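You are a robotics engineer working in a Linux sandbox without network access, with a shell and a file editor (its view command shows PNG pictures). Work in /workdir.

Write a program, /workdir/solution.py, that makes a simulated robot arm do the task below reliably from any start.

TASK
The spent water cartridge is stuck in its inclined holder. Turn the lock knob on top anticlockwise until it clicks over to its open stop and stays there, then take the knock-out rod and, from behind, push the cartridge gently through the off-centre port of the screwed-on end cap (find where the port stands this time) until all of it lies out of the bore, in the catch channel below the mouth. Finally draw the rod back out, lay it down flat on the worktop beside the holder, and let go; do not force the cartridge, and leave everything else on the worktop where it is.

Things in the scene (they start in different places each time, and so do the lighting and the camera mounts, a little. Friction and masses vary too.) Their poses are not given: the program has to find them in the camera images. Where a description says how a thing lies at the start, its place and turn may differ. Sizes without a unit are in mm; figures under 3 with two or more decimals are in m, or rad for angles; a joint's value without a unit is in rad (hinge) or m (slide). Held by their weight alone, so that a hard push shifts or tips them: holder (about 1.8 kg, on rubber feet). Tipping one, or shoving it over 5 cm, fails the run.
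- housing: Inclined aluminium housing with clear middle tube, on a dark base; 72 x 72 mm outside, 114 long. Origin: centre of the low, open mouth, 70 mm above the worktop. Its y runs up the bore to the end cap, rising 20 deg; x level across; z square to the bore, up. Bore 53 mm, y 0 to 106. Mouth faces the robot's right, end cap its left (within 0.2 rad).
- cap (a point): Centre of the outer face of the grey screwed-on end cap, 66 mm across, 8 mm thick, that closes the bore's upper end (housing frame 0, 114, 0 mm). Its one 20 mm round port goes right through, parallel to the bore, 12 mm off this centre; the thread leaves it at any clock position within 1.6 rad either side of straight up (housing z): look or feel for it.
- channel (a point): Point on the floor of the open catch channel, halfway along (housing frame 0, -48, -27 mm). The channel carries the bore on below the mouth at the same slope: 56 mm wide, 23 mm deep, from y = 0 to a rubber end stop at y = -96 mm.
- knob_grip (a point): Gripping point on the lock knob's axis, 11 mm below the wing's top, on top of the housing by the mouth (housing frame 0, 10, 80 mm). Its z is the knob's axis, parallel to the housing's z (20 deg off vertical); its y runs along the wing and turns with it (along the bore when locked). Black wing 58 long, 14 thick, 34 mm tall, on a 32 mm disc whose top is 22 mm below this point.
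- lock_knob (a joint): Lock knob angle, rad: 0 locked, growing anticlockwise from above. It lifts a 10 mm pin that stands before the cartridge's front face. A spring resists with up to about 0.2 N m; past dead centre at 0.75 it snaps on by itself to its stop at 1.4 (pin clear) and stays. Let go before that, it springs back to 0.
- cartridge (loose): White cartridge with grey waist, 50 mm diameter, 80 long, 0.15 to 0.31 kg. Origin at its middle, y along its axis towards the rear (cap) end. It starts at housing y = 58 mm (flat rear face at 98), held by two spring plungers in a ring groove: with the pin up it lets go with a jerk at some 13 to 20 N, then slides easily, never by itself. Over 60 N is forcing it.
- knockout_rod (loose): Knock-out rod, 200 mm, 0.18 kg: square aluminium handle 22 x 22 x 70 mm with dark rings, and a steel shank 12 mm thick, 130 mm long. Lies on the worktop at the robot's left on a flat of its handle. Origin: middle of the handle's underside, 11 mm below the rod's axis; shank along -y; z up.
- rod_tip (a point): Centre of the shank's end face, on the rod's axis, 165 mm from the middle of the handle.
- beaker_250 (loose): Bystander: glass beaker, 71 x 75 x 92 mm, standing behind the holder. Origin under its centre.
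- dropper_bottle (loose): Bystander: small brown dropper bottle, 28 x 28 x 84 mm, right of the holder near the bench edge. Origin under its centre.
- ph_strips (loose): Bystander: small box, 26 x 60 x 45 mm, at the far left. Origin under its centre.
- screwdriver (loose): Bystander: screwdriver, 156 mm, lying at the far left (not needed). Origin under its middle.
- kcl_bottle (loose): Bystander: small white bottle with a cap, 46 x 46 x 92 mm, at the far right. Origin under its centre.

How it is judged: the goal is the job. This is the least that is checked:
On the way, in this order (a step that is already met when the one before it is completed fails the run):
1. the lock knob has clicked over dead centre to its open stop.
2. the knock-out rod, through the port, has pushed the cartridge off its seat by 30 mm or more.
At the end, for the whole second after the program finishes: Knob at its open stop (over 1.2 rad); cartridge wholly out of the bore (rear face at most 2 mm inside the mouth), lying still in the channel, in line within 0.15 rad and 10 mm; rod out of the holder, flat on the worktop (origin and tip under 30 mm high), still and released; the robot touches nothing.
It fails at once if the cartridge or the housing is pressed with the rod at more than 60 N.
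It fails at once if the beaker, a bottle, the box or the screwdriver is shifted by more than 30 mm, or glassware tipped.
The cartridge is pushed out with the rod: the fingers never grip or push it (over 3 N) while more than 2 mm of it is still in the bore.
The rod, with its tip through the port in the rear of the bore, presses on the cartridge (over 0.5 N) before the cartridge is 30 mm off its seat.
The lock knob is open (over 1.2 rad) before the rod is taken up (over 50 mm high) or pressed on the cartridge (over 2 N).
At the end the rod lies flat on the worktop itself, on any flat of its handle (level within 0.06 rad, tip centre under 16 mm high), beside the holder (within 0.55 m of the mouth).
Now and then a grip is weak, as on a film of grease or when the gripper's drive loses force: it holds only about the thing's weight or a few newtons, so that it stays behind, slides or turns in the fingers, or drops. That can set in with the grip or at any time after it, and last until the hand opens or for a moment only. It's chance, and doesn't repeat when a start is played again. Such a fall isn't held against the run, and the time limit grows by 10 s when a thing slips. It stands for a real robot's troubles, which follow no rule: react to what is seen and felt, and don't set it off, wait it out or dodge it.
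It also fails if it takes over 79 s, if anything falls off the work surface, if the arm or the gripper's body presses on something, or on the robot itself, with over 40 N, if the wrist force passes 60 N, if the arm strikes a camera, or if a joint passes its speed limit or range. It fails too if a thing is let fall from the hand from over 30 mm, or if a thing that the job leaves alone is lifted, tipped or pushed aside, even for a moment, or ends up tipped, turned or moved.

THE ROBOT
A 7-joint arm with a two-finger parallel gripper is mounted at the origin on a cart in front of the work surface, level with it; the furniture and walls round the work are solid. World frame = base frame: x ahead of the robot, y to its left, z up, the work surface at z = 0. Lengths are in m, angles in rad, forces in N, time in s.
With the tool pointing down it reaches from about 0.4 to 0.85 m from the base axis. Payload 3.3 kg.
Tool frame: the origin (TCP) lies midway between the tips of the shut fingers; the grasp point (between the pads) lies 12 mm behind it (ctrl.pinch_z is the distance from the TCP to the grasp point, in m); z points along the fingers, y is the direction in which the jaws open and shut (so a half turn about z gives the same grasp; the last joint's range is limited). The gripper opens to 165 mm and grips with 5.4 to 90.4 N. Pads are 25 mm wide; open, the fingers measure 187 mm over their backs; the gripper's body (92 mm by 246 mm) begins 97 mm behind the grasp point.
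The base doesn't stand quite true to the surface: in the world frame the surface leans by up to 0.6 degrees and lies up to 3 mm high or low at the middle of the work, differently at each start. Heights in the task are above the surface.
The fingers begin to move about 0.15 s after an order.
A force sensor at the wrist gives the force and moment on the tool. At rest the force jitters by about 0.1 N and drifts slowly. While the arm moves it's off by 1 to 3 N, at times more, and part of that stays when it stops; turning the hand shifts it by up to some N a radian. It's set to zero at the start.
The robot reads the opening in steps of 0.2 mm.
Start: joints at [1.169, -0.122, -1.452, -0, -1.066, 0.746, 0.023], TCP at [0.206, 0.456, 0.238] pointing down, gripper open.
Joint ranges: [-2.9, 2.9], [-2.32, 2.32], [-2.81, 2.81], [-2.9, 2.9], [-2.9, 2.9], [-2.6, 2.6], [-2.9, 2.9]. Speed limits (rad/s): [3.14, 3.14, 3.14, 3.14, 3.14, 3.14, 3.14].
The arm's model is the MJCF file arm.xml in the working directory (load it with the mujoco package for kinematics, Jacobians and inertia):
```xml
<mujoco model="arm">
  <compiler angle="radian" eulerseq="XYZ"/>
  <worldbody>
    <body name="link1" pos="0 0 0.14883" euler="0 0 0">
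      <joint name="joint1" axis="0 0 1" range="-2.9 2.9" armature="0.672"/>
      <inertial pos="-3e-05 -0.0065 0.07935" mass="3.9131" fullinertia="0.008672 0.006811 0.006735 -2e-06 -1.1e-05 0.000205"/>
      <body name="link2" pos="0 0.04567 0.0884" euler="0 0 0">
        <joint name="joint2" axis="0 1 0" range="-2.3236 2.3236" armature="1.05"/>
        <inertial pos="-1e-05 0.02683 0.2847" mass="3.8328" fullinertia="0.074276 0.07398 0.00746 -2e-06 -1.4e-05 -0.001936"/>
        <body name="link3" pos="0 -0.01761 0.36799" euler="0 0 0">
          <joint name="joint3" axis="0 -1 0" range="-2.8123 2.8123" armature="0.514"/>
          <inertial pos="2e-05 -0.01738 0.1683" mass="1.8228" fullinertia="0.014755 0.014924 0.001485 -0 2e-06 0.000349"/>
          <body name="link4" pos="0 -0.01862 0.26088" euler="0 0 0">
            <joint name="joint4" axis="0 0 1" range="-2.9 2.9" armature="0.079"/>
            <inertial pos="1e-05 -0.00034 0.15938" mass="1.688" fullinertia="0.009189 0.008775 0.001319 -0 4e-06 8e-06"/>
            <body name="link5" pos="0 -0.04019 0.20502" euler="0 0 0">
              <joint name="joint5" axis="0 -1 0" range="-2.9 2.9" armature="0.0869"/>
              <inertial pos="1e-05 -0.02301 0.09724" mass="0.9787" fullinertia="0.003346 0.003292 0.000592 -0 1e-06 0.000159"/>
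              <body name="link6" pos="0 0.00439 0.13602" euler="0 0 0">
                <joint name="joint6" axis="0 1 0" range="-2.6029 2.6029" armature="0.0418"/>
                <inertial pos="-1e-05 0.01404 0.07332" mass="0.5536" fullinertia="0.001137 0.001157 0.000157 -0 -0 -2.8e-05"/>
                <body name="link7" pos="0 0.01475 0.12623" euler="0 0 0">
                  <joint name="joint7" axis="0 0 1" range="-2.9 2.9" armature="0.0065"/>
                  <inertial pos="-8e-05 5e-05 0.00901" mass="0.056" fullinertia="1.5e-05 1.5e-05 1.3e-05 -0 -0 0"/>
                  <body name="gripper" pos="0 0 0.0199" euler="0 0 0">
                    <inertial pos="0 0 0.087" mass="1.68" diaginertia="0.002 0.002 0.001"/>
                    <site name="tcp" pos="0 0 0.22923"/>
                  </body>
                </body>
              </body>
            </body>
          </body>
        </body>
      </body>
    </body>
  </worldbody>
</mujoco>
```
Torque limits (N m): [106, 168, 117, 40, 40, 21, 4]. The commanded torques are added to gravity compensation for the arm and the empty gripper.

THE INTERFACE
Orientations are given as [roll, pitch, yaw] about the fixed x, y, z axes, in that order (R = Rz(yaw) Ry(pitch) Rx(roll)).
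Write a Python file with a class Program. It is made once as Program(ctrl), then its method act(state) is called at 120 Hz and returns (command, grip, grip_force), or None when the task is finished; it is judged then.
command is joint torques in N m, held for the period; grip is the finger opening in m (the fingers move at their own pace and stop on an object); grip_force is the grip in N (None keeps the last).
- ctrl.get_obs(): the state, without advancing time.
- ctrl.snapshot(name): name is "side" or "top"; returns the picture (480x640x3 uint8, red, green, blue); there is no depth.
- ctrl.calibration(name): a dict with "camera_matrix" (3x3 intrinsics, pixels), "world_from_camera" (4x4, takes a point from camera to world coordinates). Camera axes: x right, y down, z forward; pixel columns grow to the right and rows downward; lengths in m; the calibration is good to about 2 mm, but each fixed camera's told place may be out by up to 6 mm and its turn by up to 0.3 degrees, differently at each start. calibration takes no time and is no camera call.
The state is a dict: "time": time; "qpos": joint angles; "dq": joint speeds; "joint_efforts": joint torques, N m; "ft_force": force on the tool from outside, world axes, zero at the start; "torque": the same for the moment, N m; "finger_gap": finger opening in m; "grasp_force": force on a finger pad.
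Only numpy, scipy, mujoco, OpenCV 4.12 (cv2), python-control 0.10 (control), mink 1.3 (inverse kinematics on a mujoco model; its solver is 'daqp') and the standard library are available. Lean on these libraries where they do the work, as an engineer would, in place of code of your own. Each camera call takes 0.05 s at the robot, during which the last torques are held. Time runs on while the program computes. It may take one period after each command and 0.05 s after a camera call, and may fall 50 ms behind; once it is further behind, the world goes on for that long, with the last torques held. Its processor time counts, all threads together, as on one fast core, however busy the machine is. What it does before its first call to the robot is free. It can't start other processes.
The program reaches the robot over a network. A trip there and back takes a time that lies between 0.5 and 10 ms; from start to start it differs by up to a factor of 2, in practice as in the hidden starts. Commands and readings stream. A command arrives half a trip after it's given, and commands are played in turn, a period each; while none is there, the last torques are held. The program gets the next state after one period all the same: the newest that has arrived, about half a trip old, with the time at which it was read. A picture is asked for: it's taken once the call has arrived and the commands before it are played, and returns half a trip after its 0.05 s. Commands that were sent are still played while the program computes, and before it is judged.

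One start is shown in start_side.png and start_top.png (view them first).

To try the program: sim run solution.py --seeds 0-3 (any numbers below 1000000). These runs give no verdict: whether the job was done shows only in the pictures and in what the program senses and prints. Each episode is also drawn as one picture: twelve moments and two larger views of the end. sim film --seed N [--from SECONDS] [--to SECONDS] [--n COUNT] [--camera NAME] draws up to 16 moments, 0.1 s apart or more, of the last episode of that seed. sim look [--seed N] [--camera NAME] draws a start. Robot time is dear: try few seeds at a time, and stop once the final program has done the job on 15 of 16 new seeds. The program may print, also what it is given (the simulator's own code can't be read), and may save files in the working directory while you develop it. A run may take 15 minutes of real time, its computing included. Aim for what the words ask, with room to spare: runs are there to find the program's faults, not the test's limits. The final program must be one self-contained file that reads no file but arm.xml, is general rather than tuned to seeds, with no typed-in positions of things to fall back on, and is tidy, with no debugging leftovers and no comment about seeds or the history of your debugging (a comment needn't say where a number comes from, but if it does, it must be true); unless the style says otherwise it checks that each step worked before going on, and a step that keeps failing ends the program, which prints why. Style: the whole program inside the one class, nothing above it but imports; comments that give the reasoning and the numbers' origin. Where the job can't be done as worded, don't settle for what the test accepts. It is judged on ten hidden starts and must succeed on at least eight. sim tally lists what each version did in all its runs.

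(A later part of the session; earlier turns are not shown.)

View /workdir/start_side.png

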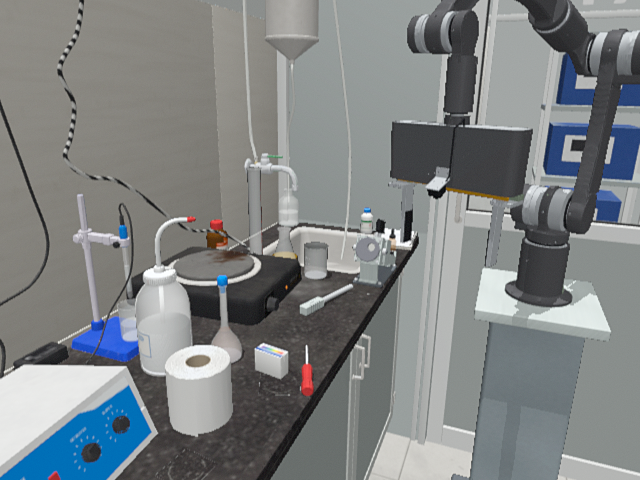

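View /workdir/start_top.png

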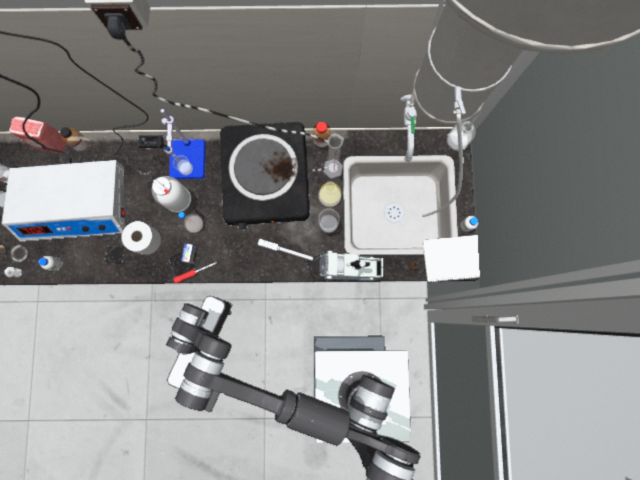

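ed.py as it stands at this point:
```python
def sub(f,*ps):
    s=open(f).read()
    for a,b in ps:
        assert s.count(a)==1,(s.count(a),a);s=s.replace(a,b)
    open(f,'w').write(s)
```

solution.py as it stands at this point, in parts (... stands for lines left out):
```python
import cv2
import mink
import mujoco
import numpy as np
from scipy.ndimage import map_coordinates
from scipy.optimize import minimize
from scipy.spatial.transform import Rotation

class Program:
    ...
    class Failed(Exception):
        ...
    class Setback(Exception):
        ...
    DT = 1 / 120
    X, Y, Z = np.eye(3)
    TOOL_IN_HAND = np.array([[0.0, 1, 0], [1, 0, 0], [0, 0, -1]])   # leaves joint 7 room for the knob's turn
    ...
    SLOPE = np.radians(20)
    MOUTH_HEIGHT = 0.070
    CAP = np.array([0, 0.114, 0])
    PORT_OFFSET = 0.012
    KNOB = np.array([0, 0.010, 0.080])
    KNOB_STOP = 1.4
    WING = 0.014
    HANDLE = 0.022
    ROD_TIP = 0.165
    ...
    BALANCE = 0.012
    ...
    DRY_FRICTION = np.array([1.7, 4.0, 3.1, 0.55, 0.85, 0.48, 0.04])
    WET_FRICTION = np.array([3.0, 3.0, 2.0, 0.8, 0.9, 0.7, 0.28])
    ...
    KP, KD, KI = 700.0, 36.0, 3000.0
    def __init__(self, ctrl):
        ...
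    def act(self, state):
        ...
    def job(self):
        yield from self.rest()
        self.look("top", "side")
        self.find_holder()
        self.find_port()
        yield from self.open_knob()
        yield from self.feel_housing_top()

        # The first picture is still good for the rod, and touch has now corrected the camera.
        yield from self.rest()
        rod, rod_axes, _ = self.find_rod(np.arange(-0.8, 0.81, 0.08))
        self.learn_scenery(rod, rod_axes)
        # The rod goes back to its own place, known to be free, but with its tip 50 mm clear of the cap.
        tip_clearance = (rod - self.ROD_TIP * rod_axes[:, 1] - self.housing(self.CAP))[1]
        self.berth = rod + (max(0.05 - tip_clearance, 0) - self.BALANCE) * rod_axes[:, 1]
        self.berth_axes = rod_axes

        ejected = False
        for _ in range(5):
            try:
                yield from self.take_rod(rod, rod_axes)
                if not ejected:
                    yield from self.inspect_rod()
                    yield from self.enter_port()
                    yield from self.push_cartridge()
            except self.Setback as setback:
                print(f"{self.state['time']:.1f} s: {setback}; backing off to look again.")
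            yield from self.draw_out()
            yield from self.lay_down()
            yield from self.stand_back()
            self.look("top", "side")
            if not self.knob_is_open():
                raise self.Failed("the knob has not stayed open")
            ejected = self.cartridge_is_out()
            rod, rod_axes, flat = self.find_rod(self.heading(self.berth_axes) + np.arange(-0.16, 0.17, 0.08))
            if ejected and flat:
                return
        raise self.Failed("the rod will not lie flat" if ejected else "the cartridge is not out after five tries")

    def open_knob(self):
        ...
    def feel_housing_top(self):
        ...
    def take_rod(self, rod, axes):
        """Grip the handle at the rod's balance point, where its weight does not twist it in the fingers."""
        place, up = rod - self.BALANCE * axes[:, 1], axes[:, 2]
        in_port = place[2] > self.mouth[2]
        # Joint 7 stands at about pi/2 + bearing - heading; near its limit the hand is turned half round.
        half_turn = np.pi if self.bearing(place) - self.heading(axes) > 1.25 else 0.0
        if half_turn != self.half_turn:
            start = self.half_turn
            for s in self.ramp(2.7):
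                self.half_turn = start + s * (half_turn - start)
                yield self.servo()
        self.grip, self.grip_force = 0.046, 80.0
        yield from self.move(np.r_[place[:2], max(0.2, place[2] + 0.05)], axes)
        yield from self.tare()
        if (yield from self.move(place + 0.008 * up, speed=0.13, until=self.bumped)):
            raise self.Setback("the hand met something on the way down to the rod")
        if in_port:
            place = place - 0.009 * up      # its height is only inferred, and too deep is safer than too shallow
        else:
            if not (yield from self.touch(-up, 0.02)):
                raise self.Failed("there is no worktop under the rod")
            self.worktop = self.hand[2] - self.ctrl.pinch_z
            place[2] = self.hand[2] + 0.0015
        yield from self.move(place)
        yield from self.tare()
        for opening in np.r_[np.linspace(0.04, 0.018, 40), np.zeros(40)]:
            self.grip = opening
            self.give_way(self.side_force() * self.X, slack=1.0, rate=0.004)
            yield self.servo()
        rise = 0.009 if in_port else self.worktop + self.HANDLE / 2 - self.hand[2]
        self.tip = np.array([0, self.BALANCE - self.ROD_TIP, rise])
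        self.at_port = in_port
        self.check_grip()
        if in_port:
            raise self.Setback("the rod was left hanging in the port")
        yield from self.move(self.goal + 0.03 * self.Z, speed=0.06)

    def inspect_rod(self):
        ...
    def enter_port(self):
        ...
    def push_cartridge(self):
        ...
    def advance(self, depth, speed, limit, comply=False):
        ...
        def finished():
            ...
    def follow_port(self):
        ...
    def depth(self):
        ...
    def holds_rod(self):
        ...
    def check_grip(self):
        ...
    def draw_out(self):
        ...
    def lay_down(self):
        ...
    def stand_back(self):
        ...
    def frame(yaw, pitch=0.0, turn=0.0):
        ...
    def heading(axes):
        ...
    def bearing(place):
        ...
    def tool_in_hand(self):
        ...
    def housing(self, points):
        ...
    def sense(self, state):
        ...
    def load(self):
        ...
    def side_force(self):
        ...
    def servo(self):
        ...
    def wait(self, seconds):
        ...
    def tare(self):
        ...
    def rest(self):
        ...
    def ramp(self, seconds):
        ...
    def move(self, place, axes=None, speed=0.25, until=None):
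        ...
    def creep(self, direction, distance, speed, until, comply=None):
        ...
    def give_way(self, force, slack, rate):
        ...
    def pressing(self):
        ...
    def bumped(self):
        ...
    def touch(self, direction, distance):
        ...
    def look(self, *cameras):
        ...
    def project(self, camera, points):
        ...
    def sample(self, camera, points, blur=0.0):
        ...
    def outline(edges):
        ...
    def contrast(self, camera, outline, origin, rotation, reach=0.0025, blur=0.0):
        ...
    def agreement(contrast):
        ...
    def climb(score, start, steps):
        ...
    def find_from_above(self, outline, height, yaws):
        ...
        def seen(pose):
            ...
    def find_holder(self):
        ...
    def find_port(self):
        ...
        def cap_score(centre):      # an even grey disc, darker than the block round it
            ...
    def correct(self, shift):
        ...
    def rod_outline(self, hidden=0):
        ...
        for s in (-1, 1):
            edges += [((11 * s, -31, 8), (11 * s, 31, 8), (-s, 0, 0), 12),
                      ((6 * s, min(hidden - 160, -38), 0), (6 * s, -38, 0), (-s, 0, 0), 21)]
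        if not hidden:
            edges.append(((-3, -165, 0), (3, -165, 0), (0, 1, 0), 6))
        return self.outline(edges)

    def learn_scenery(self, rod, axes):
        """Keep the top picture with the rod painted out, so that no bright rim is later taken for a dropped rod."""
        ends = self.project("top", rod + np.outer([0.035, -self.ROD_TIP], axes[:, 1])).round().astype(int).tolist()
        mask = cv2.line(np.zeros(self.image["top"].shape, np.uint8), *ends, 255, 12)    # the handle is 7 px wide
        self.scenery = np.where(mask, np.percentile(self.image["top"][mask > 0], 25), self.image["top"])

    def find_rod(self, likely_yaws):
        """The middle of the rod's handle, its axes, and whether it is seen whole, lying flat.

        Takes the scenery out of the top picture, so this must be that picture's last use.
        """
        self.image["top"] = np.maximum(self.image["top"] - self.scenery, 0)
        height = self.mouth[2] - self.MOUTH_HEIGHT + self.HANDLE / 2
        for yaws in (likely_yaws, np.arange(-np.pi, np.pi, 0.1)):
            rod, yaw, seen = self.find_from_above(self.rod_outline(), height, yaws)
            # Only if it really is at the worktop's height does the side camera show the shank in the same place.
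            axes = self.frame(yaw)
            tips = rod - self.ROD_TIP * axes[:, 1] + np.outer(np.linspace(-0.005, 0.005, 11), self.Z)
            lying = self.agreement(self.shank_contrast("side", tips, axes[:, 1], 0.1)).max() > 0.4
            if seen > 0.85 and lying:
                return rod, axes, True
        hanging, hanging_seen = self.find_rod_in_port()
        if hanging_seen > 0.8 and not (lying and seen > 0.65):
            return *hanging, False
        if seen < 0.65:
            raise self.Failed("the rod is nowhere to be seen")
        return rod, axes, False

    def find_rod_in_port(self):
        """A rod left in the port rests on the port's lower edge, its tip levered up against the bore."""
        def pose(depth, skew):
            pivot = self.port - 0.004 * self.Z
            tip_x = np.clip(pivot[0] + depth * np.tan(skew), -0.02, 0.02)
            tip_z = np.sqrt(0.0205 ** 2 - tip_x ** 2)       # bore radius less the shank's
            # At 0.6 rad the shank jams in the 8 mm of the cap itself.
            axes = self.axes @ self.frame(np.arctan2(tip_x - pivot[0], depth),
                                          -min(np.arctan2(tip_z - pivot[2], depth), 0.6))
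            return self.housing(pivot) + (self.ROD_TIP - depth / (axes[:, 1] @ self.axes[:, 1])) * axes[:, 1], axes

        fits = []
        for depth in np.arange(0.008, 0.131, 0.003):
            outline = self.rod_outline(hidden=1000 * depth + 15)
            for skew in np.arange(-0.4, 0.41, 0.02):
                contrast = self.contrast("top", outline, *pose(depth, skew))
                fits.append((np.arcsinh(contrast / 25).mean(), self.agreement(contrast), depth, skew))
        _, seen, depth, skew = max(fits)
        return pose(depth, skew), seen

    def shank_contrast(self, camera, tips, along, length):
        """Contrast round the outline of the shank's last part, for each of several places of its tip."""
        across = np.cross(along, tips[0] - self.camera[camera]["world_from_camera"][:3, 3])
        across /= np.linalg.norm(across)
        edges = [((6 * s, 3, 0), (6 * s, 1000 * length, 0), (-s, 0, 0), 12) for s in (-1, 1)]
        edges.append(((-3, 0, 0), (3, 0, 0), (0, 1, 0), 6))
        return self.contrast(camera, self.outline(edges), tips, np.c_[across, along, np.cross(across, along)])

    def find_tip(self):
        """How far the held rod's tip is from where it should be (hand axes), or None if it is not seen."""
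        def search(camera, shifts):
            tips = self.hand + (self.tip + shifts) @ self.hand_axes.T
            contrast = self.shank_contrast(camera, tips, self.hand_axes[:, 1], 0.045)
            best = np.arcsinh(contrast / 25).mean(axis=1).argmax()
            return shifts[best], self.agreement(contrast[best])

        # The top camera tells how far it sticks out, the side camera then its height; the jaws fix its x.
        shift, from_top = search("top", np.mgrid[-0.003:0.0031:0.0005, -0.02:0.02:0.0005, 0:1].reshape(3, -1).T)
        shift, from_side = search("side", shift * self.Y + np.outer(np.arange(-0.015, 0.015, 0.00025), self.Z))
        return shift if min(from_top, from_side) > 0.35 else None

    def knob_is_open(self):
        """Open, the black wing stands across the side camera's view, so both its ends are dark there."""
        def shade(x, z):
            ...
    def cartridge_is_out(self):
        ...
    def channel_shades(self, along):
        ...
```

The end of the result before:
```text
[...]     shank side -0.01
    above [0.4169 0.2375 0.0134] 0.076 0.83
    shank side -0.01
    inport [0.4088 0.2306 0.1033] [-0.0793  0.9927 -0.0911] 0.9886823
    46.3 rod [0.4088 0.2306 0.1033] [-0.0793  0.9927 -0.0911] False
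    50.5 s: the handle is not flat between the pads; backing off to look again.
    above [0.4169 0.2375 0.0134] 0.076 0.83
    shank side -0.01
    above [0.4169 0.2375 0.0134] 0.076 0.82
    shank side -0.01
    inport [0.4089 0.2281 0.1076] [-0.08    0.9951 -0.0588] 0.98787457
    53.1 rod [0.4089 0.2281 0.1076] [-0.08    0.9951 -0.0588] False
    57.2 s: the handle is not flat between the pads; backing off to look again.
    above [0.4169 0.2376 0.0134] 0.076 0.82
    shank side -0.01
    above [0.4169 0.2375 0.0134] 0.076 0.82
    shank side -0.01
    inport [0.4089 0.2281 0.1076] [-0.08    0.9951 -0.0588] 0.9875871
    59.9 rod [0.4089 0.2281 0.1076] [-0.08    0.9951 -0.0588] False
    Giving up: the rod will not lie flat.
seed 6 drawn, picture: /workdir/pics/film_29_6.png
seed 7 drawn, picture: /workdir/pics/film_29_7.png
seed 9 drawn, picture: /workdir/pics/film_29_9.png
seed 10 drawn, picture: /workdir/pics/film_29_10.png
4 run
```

```bash
cd /workdir; cp data/L1328203.pkl data/hangA.pkl; cp data/L1451099.pkl data/hangB.pkl; cat > h.py <<'E'
import pickle,numpy as np,cv2,solution,time,sys
np.set_printoptions(precision=4,suppress=True);R=[]
for k,i in(('hangA',3),('hangB',3)):
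    D=pickle.load(open('data/%s.pkl'%k,'rb'));p=object.__new__(solution.Program);p.__dict__.update(D);P=D['P'][i]
    p.scenery=0;p.image=dict(D['P'][0]['image']);r=p.find_rod(np.arange(-.8,.8,.08));p.learn_scenery(*r[:2]);p.side_scenery=D['P'][0]['image']['side'];p.image=dict(P['image']);p.image['top']=np.maximum(p.image['top']-p.scenery,0)
    t=time.process_time();(rod,ax),seen=p.find_rod_in_port();print(p.port,rod,ax[:,1],seen,time.process_time()-t);row=[]
    for c in('side','top'):
        uv=p.project(c,np.vstack([p.housing(p.port),rod+np.outer([.035,0,-.035,-.08],ax[:,1])]));o=uv[0].astype(int)-[55,25]
        a=cv2.cvtColor(cv2.resize(P['image'][c][o[1]:o[1]+65,o[0]:o[0]+85],None,fx=8,fy=8,interpolation=cv2.INTER_CUBIC).clip(0,255).astype('u1'),8)
        for u in uv: cv2.circle(a,tuple(((u-o+.5)*8).astype(int)),3,(0,0,255),-1)
        row.append(a)
    R.append(cv2.hconcat(row))
cv2.imwrite('side.png',cv2.vconcat(R))
E
python h.py
```

View /workdir/side.png

```text
[-0.009   0.114   0.0079] [0.4089 0.2281 0.1076] [-0.08    0.9951 -0.0588] 0.9878292 0.21932016600000015
[-0.0116  0.114   0.0029] [0.4625 0.2292 0.119 ] [0.209  0.9711 0.1153] 0.99977016 0.22660982699999987
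```

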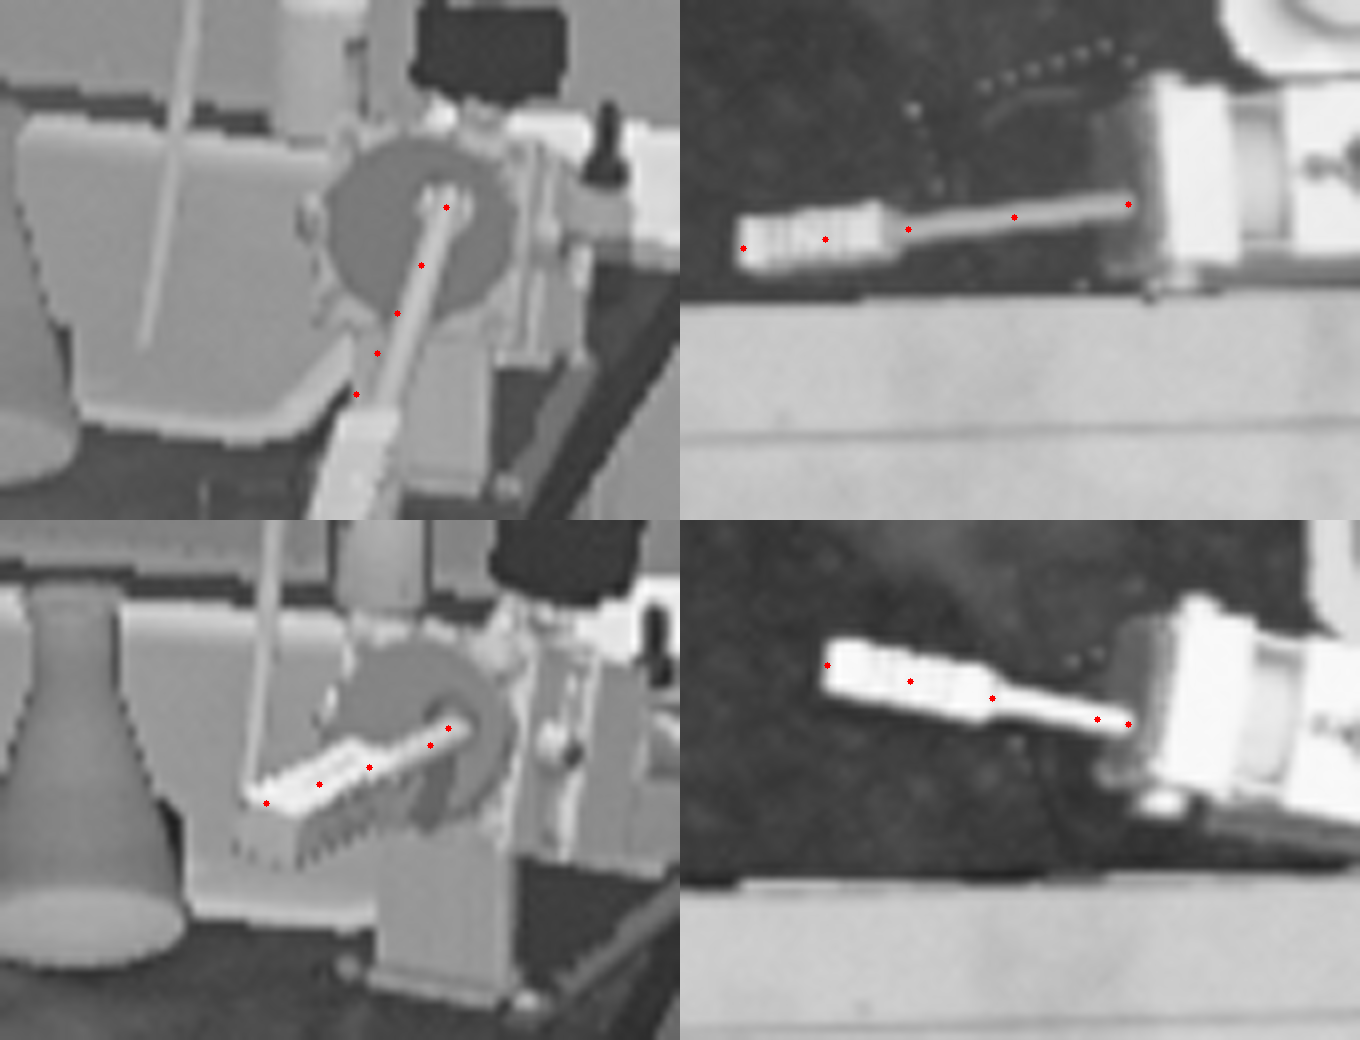

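```bash
cd /workdir; python - <<'E'
from ed import sub
s=open('solution.py').read()
a=s.index('    def find_rod_in_port');b=s.index('    def find_tip')
s=s[:a]+'''    def find_rod_in_port(self):
        """Fit a rod that hangs from the port's lower edge; returns its pose and how well both cameras agree."""
        pivot = self.housing(self.port - 0.003 * self.Z)

        def pose(inside, yaw, pitch):
            axes = self.frame(yaw, pitch)
            return pivot + (self.ROD_TIP - inside) * axes[:, 1], axes

        def seen(camera, inside, yaw, pitch):
            rod, axes = pose(inside, yaw, pitch)
            outline = self.rod_outline(hidden=1000 * inside + 15)
            return self.contrast(camera, outline, rod, self.facing(camera, rod, axes[:, 1]), reach=0.004)

        def best(camera, *choices):
            return max(product(*choices), key=lambda fit: np.arcsinh(seen(camera, *fit) / 25).mean())

        # The top camera tells how far in it is and its heading, the side camera its droop; each refines the other.
        inside, yaw, _ = best("top", np.arange(0.008, 0.131, 0.005), self.yaw + np.arange(-0.5, 0.51, 0.04), [0])
        for _ in range(2):
            _, _, pitch = best("side", [inside], yaw + np.arange(-0.04, 0.05, 0.02), np.arange(-0.5, 0.4, 0.015))
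            inside, yaw, _ = best("top", inside + np.arange(-0.02, 0.007, 0.002),
                                  yaw + np.arange(-0.06, 0.061, 0.01), [pitch])
        agreement = min(self.agreement(seen(camera, inside, yaw, pitch)) for camera in self.camera)
        return pose(inside, yaw, pitch), agreement

    def facing(self, camera, place, along):
        """Axes of a rod rolled so that its z faces the camera: its x then spans its silhouette."""
        across = np.cross(along, self.camera[camera]["world_from_camera"][:3, 3] - place)
        across /= np.linalg.norm(across)
        return np.c_[across, along, np.cross(across, along)]

    def shank_contrast(self, camera, tips, along, length):
        """Contrast round the outline of the shank's last part, for each of several places of its tip."""
        edges = [((6 * s, 3, 0), (6 * s, 1000 * length, 0), (-s, 0, 0), 12) for s in (-1, 1)]
        edges.append(((-3, 0, 0), (3, 0, 0), (0, 1, 0), 6))
        return self.contrast(camera, self.outline(edges), tips, self.facing(camera, tips[0], along))

'''+s[b:]
a=s.index('    def learn_scenery');b=s.index('        height = self.mouth[2] - self.MOUTH')
s=s[:a]+'''    def learn_scenery(self, pictures, rod, axes):
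        """Keep the first pictures with the rod painted out, so that no bright rim is later taken for the rod."""
        for name, picture in pictures.items():
            ends = self.project(name, rod + np.outer([0.035, -self.ROD_TIP], axes[:, 1])).round().astype(int)
            mask = cv2.line(np.zeros(picture.shape, np.uint8), *ends.tolist(), 255, 18)     # wider than the handle
            self.scenery[name] = np.where(mask, np.percentile(picture[mask > 0], 25), picture)

    def find_rod(self, likely_yaws):
        """The middle of the rod's handle, its axes, and whether it is seen whole, lying flat.

        Takes the scenery, once that is known, out of the pictures, so this must be their last use.
        """
        for name, scenery in self.scenery.items():
            self.image[name] = np.maximum(self.image[name] - scenery, 0)
'''+s[b:]
open('solution.py','w').write(s)
sub('solution.py',("import cv2\n","from itertools import product\n\nimport cv2\n"),("{}, 0.0","{}, {}"),
("        self.find_holder()\n","        first_pictures = dict(self.image)\n        self.find_holder()\n"),
("        # The first picture is still good for the rod, and touch has now corrected the camera.\n        yield from self.rest()\n","        # The first pictures are still good for the rod, and touch has now corrected the cameras.\n        yield from self.rest()\n        self.image.update(first_pictures)\n"),
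("self.learn_scenery(rod,","self.learn_scenery(first_pictures, rod,"),
("hanging_seen > 0.8","hanging_seen > 0.3"),
("in_port = place[2] > self.mouth[2]","in_port = place[2] > self.worktop + 0.03"),
("place - 0.009 * up      # its height is only inferred, and too deep is safer than too shallow","place - 0.006 * up      # its lit top makes it look high, and deep is safer than shallow"),("rise = 0.009 if","rise = 0.003 if"),
("""                return rod, axes, True
        hanging, hanging_seen = self.find_rod_in_port()
        if hanging_seen > 0.3 and not (lying and seen > 0.65):
            return *hanging, False
""","""                return rod, axes, True
            if yaws is likely_yaws:     # the port is quicker to search than all the other headings
                hanging, hanging_seen = self.find_rod_in_port()
                if hanging_seen > 0.4:
                    return *hanging, False
"""))
sub('h.py',("p.scenery=0","p.scenery={}"),("p.learn_scenery(*r[:2])","p.learn_scenery(D['P'][0]['image'],*r[:2])"),("p.image['top']=np.maximum(p.image['top']-p.scenery,0)","p.image={n:np.maximum(p.image[n]-p.scenery[n],0) for n in p.image}"))
E
python h.py; cat > h2.py <<'E'
import pickle,numpy as np,glob,solution
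np.set_printoptions(precision=3,suppress=True)
for f in sorted(glob.glob('data/L*.pkl')):
    D=pickle.load(open(f,'rb'))
    if D.get('cap_seen') is not None: continue
    p=object.__new__(solution.Program);p.__dict__.update(D);p.scenery={};p.image=dict(D['P'][0]['image']);r=p.find_rod(np.arange(-.8,.8,.08));p.learn_scenery(D['P'][0]['image'],*r[:2])
    for P in D['P'][1:6]:
        if P['hand'][0]>.3: continue
        p.image=dict(P['image']);q=p.find_rod(p.heading(r[1])+np.arange(-.16,.17,.08));print(f,P['t'],q[0],q[2],'inport %.2f'%p.find_rod_in_port()[1])
E
python h2.py
```

View /workdir/side.png

```text
[-0.009   0.114   0.0079] [0.4134 0.2332 0.0657] [-0.0405  0.9332 -0.3569] 0.76143295 0.5205633420000002
[-0.0116  0.114   0.0029] [0.4635 0.2289 0.1172] [0.2197 0.9719 0.0849] 0.7895527 0.5642651029999999
data/L1094537.pkl 46.3167 [0.415 0.456 0.008] True inport 0.02
data/L1143419.pkl 39.4833 [0.526 0.372 0.012] True inport 0.21
data/L1213985.pkl 36.65 [0.491 0.366 0.014] True inport 0.03
data/L1244850.pkl 46.5583 [0.516 0.367 0.015] True inport 0.13
data/L1328203.pkl 32.7917 [0.413 0.233 0.066] False inport 0.76
data/L1328203.pkl 39.525 [0.413 0.233 0.066] False inport 0.77
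data/L1328203.pkl 46.325 [0.413 0.233 0.066] False inport 0.76
data/L1366016.pkl 23.675 [0.461 0.348 0.01 ] True inport -0.02
data/L1366016.pkl 53.05 [0.461 0.348 0.01 ] True inport 0.03
data/L1366978.pkl 43.9333 [0.544 0.34  0.012] True inport 0.13
data/L1369550.pkl 37.55 [0.523 0.431 0.011] True inport 0.08
data/L1434734.pkl 23.7 [0.529 0.321 0.01 ] True inport 0.01
data/L1434734.pkl 55.6417 [0.528 0.319 0.01 ] True inport 0.05
data/L1451099.pkl 29.0167 [0.463 0.229 0.117] False inport 0.79
data/L1451099.pkl 40.2167 [0.456 0.352 0.011] True inport -0.00
```

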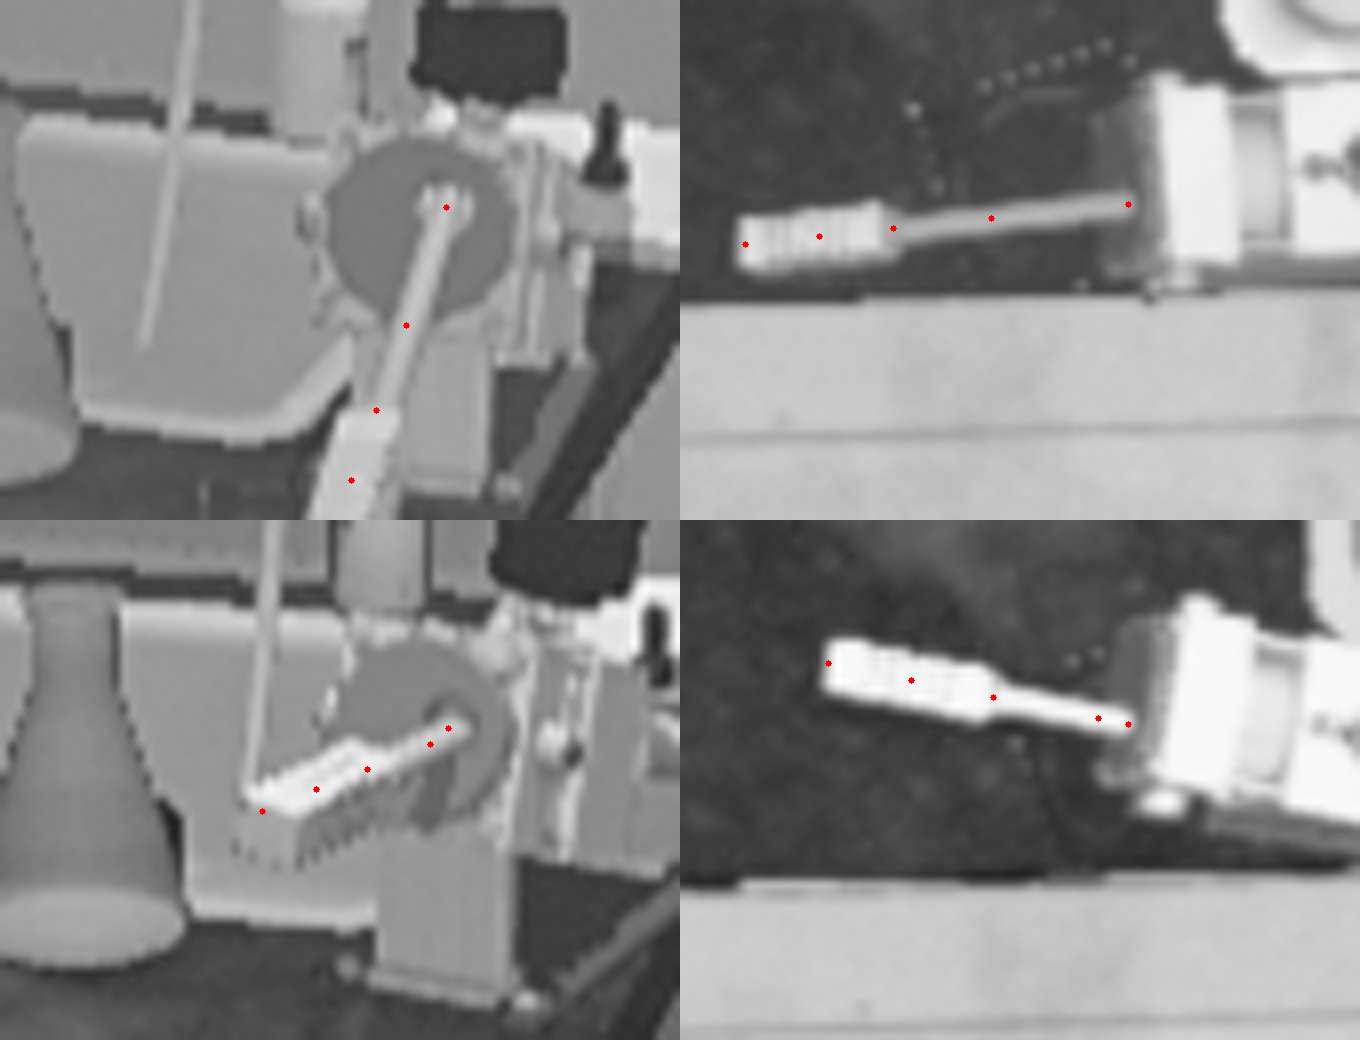

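```bash
cd /workdir; python - <<'E'
from ed import sub
sub('solution.py',("place - 0.006 * up","place - 0.008 * up"))
sub('dev.part',("s.ti+.3:","s.ti+(1.8 if 'open_knob' in names else .8):"),("        if s.key=='1143419' and INJ: s.bearing=lambda p:Base.bearing(p)+1\n",""))
E
cat solution.py dev.part > dev.py; sim run dev.py --seeds 6,9,10 | grep -v -e shank -e above
```

```text
seed 6: ran (47.1 s, 0.55 s of it while the program computed)
  peaks (forces smoothed over 0.04 s; joint_speed as a share of its limit): {'wrist_N': 8.84, 'joint_speed': 0.58}
  printed:
    log 1213985
    correct [-0.0005  0.     -0.    ]
    INJECT 6.375
    9.4 s: the knob slipped in the fingers; gripping it again.
    correct [-0.0015  0.0062  0.    ]
    correct [0.     0.     0.0014]
    22.4 rod [0.4875 0.3521 0.0144] [0.2517 0.9678 0.    ] True
    tip [0.     0.     0.0045]
    adv (0.011,) False depth 0.0111 peak 0.3 F 0.1
    adv (0.031,) False depth 0.0310 peak 4.7 F 0.0
    adv (0.12,) False depth 0.1203 peak 4.7 F 0.1
    adv (0.137,) True depth 0.1297 peak 5.1 F 5.1
    45.4 rod [0.4912 0.3693 0.0144] [0.2497 0.9683 0.    ] True
    Done.
seed 9: ran (35.51 s, 1.38 s of it while the program computed)
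  peaks (forces smoothed over 0.04 s; joint_speed as a share of its limit): {'wrist_N': 5.23, 'joint_speed': 0.55}
  printed:
    log 1369550
    correct [-0.001 -0.     0.   ]
    correct [-0.0061  0.0002 -0.    ]
    correct [ 0.     -0.      0.0004]
    13.8 rod [0.5286 0.4558 0.0115] [0.2826 0.9592 0.    ] True
    tip [0.    0.    0.004]
    adv (0.011,) False depth 0.0110 peak 0.8 F -0.6
    adv (0.031,) False depth 0.0311 peak 5.0 F 0.0
    adv (0.12,) False depth 0.1201 peak 5.0 F 0.5
    adv (0.137,) True depth 0.1275 peak 5.1 F 5.1
    INJECT 29.4667
    inport [0.4641 0.1842 0.129 ] [0.0826 0.9174 0.3894] 0.39588976
    Giving up: the rod is nowhere to be seen.
seed 10: ran (44.94 s, 0.85 s of it while the program computed)
  peaks (forces smoothed over 0.04 s; joint_speed as a share of its limit): {'wrist_N': 7.41, 'joint_speed': 0.61}
  printed:
    log 1328203
    correct [ 0.001 -0.    -0.   ]
    correct [-0.0007 -0.0015 -0.    ]
    correct [-0.      0.      0.0031]
    13.4 rod [0.4677 0.4148 0.0134] [0.0748 0.9972 0.    ] True
    tip [ 0.     -0.0005  0.0015]
    adv (0.011,) False depth 0.0110 peak 0.9 F -0.0
    adv (0.031,) False depth 0.0310 peak 5.5 F 0.1
    adv (0.12,) False depth 0.1202 peak 5.5 F 0.1
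    adv (0.137,) True depth 0.1276 peak 5.5 F 5.3
    INJECT 29.85
    inport [0.4134 0.2332 0.0657] [-0.0405  0.9332 -0.3569] 0.77231944
    33.2 rod [0.4134 0.2332 0.0657] [-0.0405  0.9332 -0.3569] False
    37.3 s: the rod was left hanging in the port; backing off to look again.
    43.3 rod [0.4692 0.4198 0.0134] [0.0501 0.9987 0.    ] True
    Done.
seed 6 drawn, picture: /workdir/pics/film_32_6.png
seed 9 drawn, picture: /workdir/pics/film_32_9.png
seed 10 drawn, picture: /workdir/pics/film_32_10.png
3 run
```

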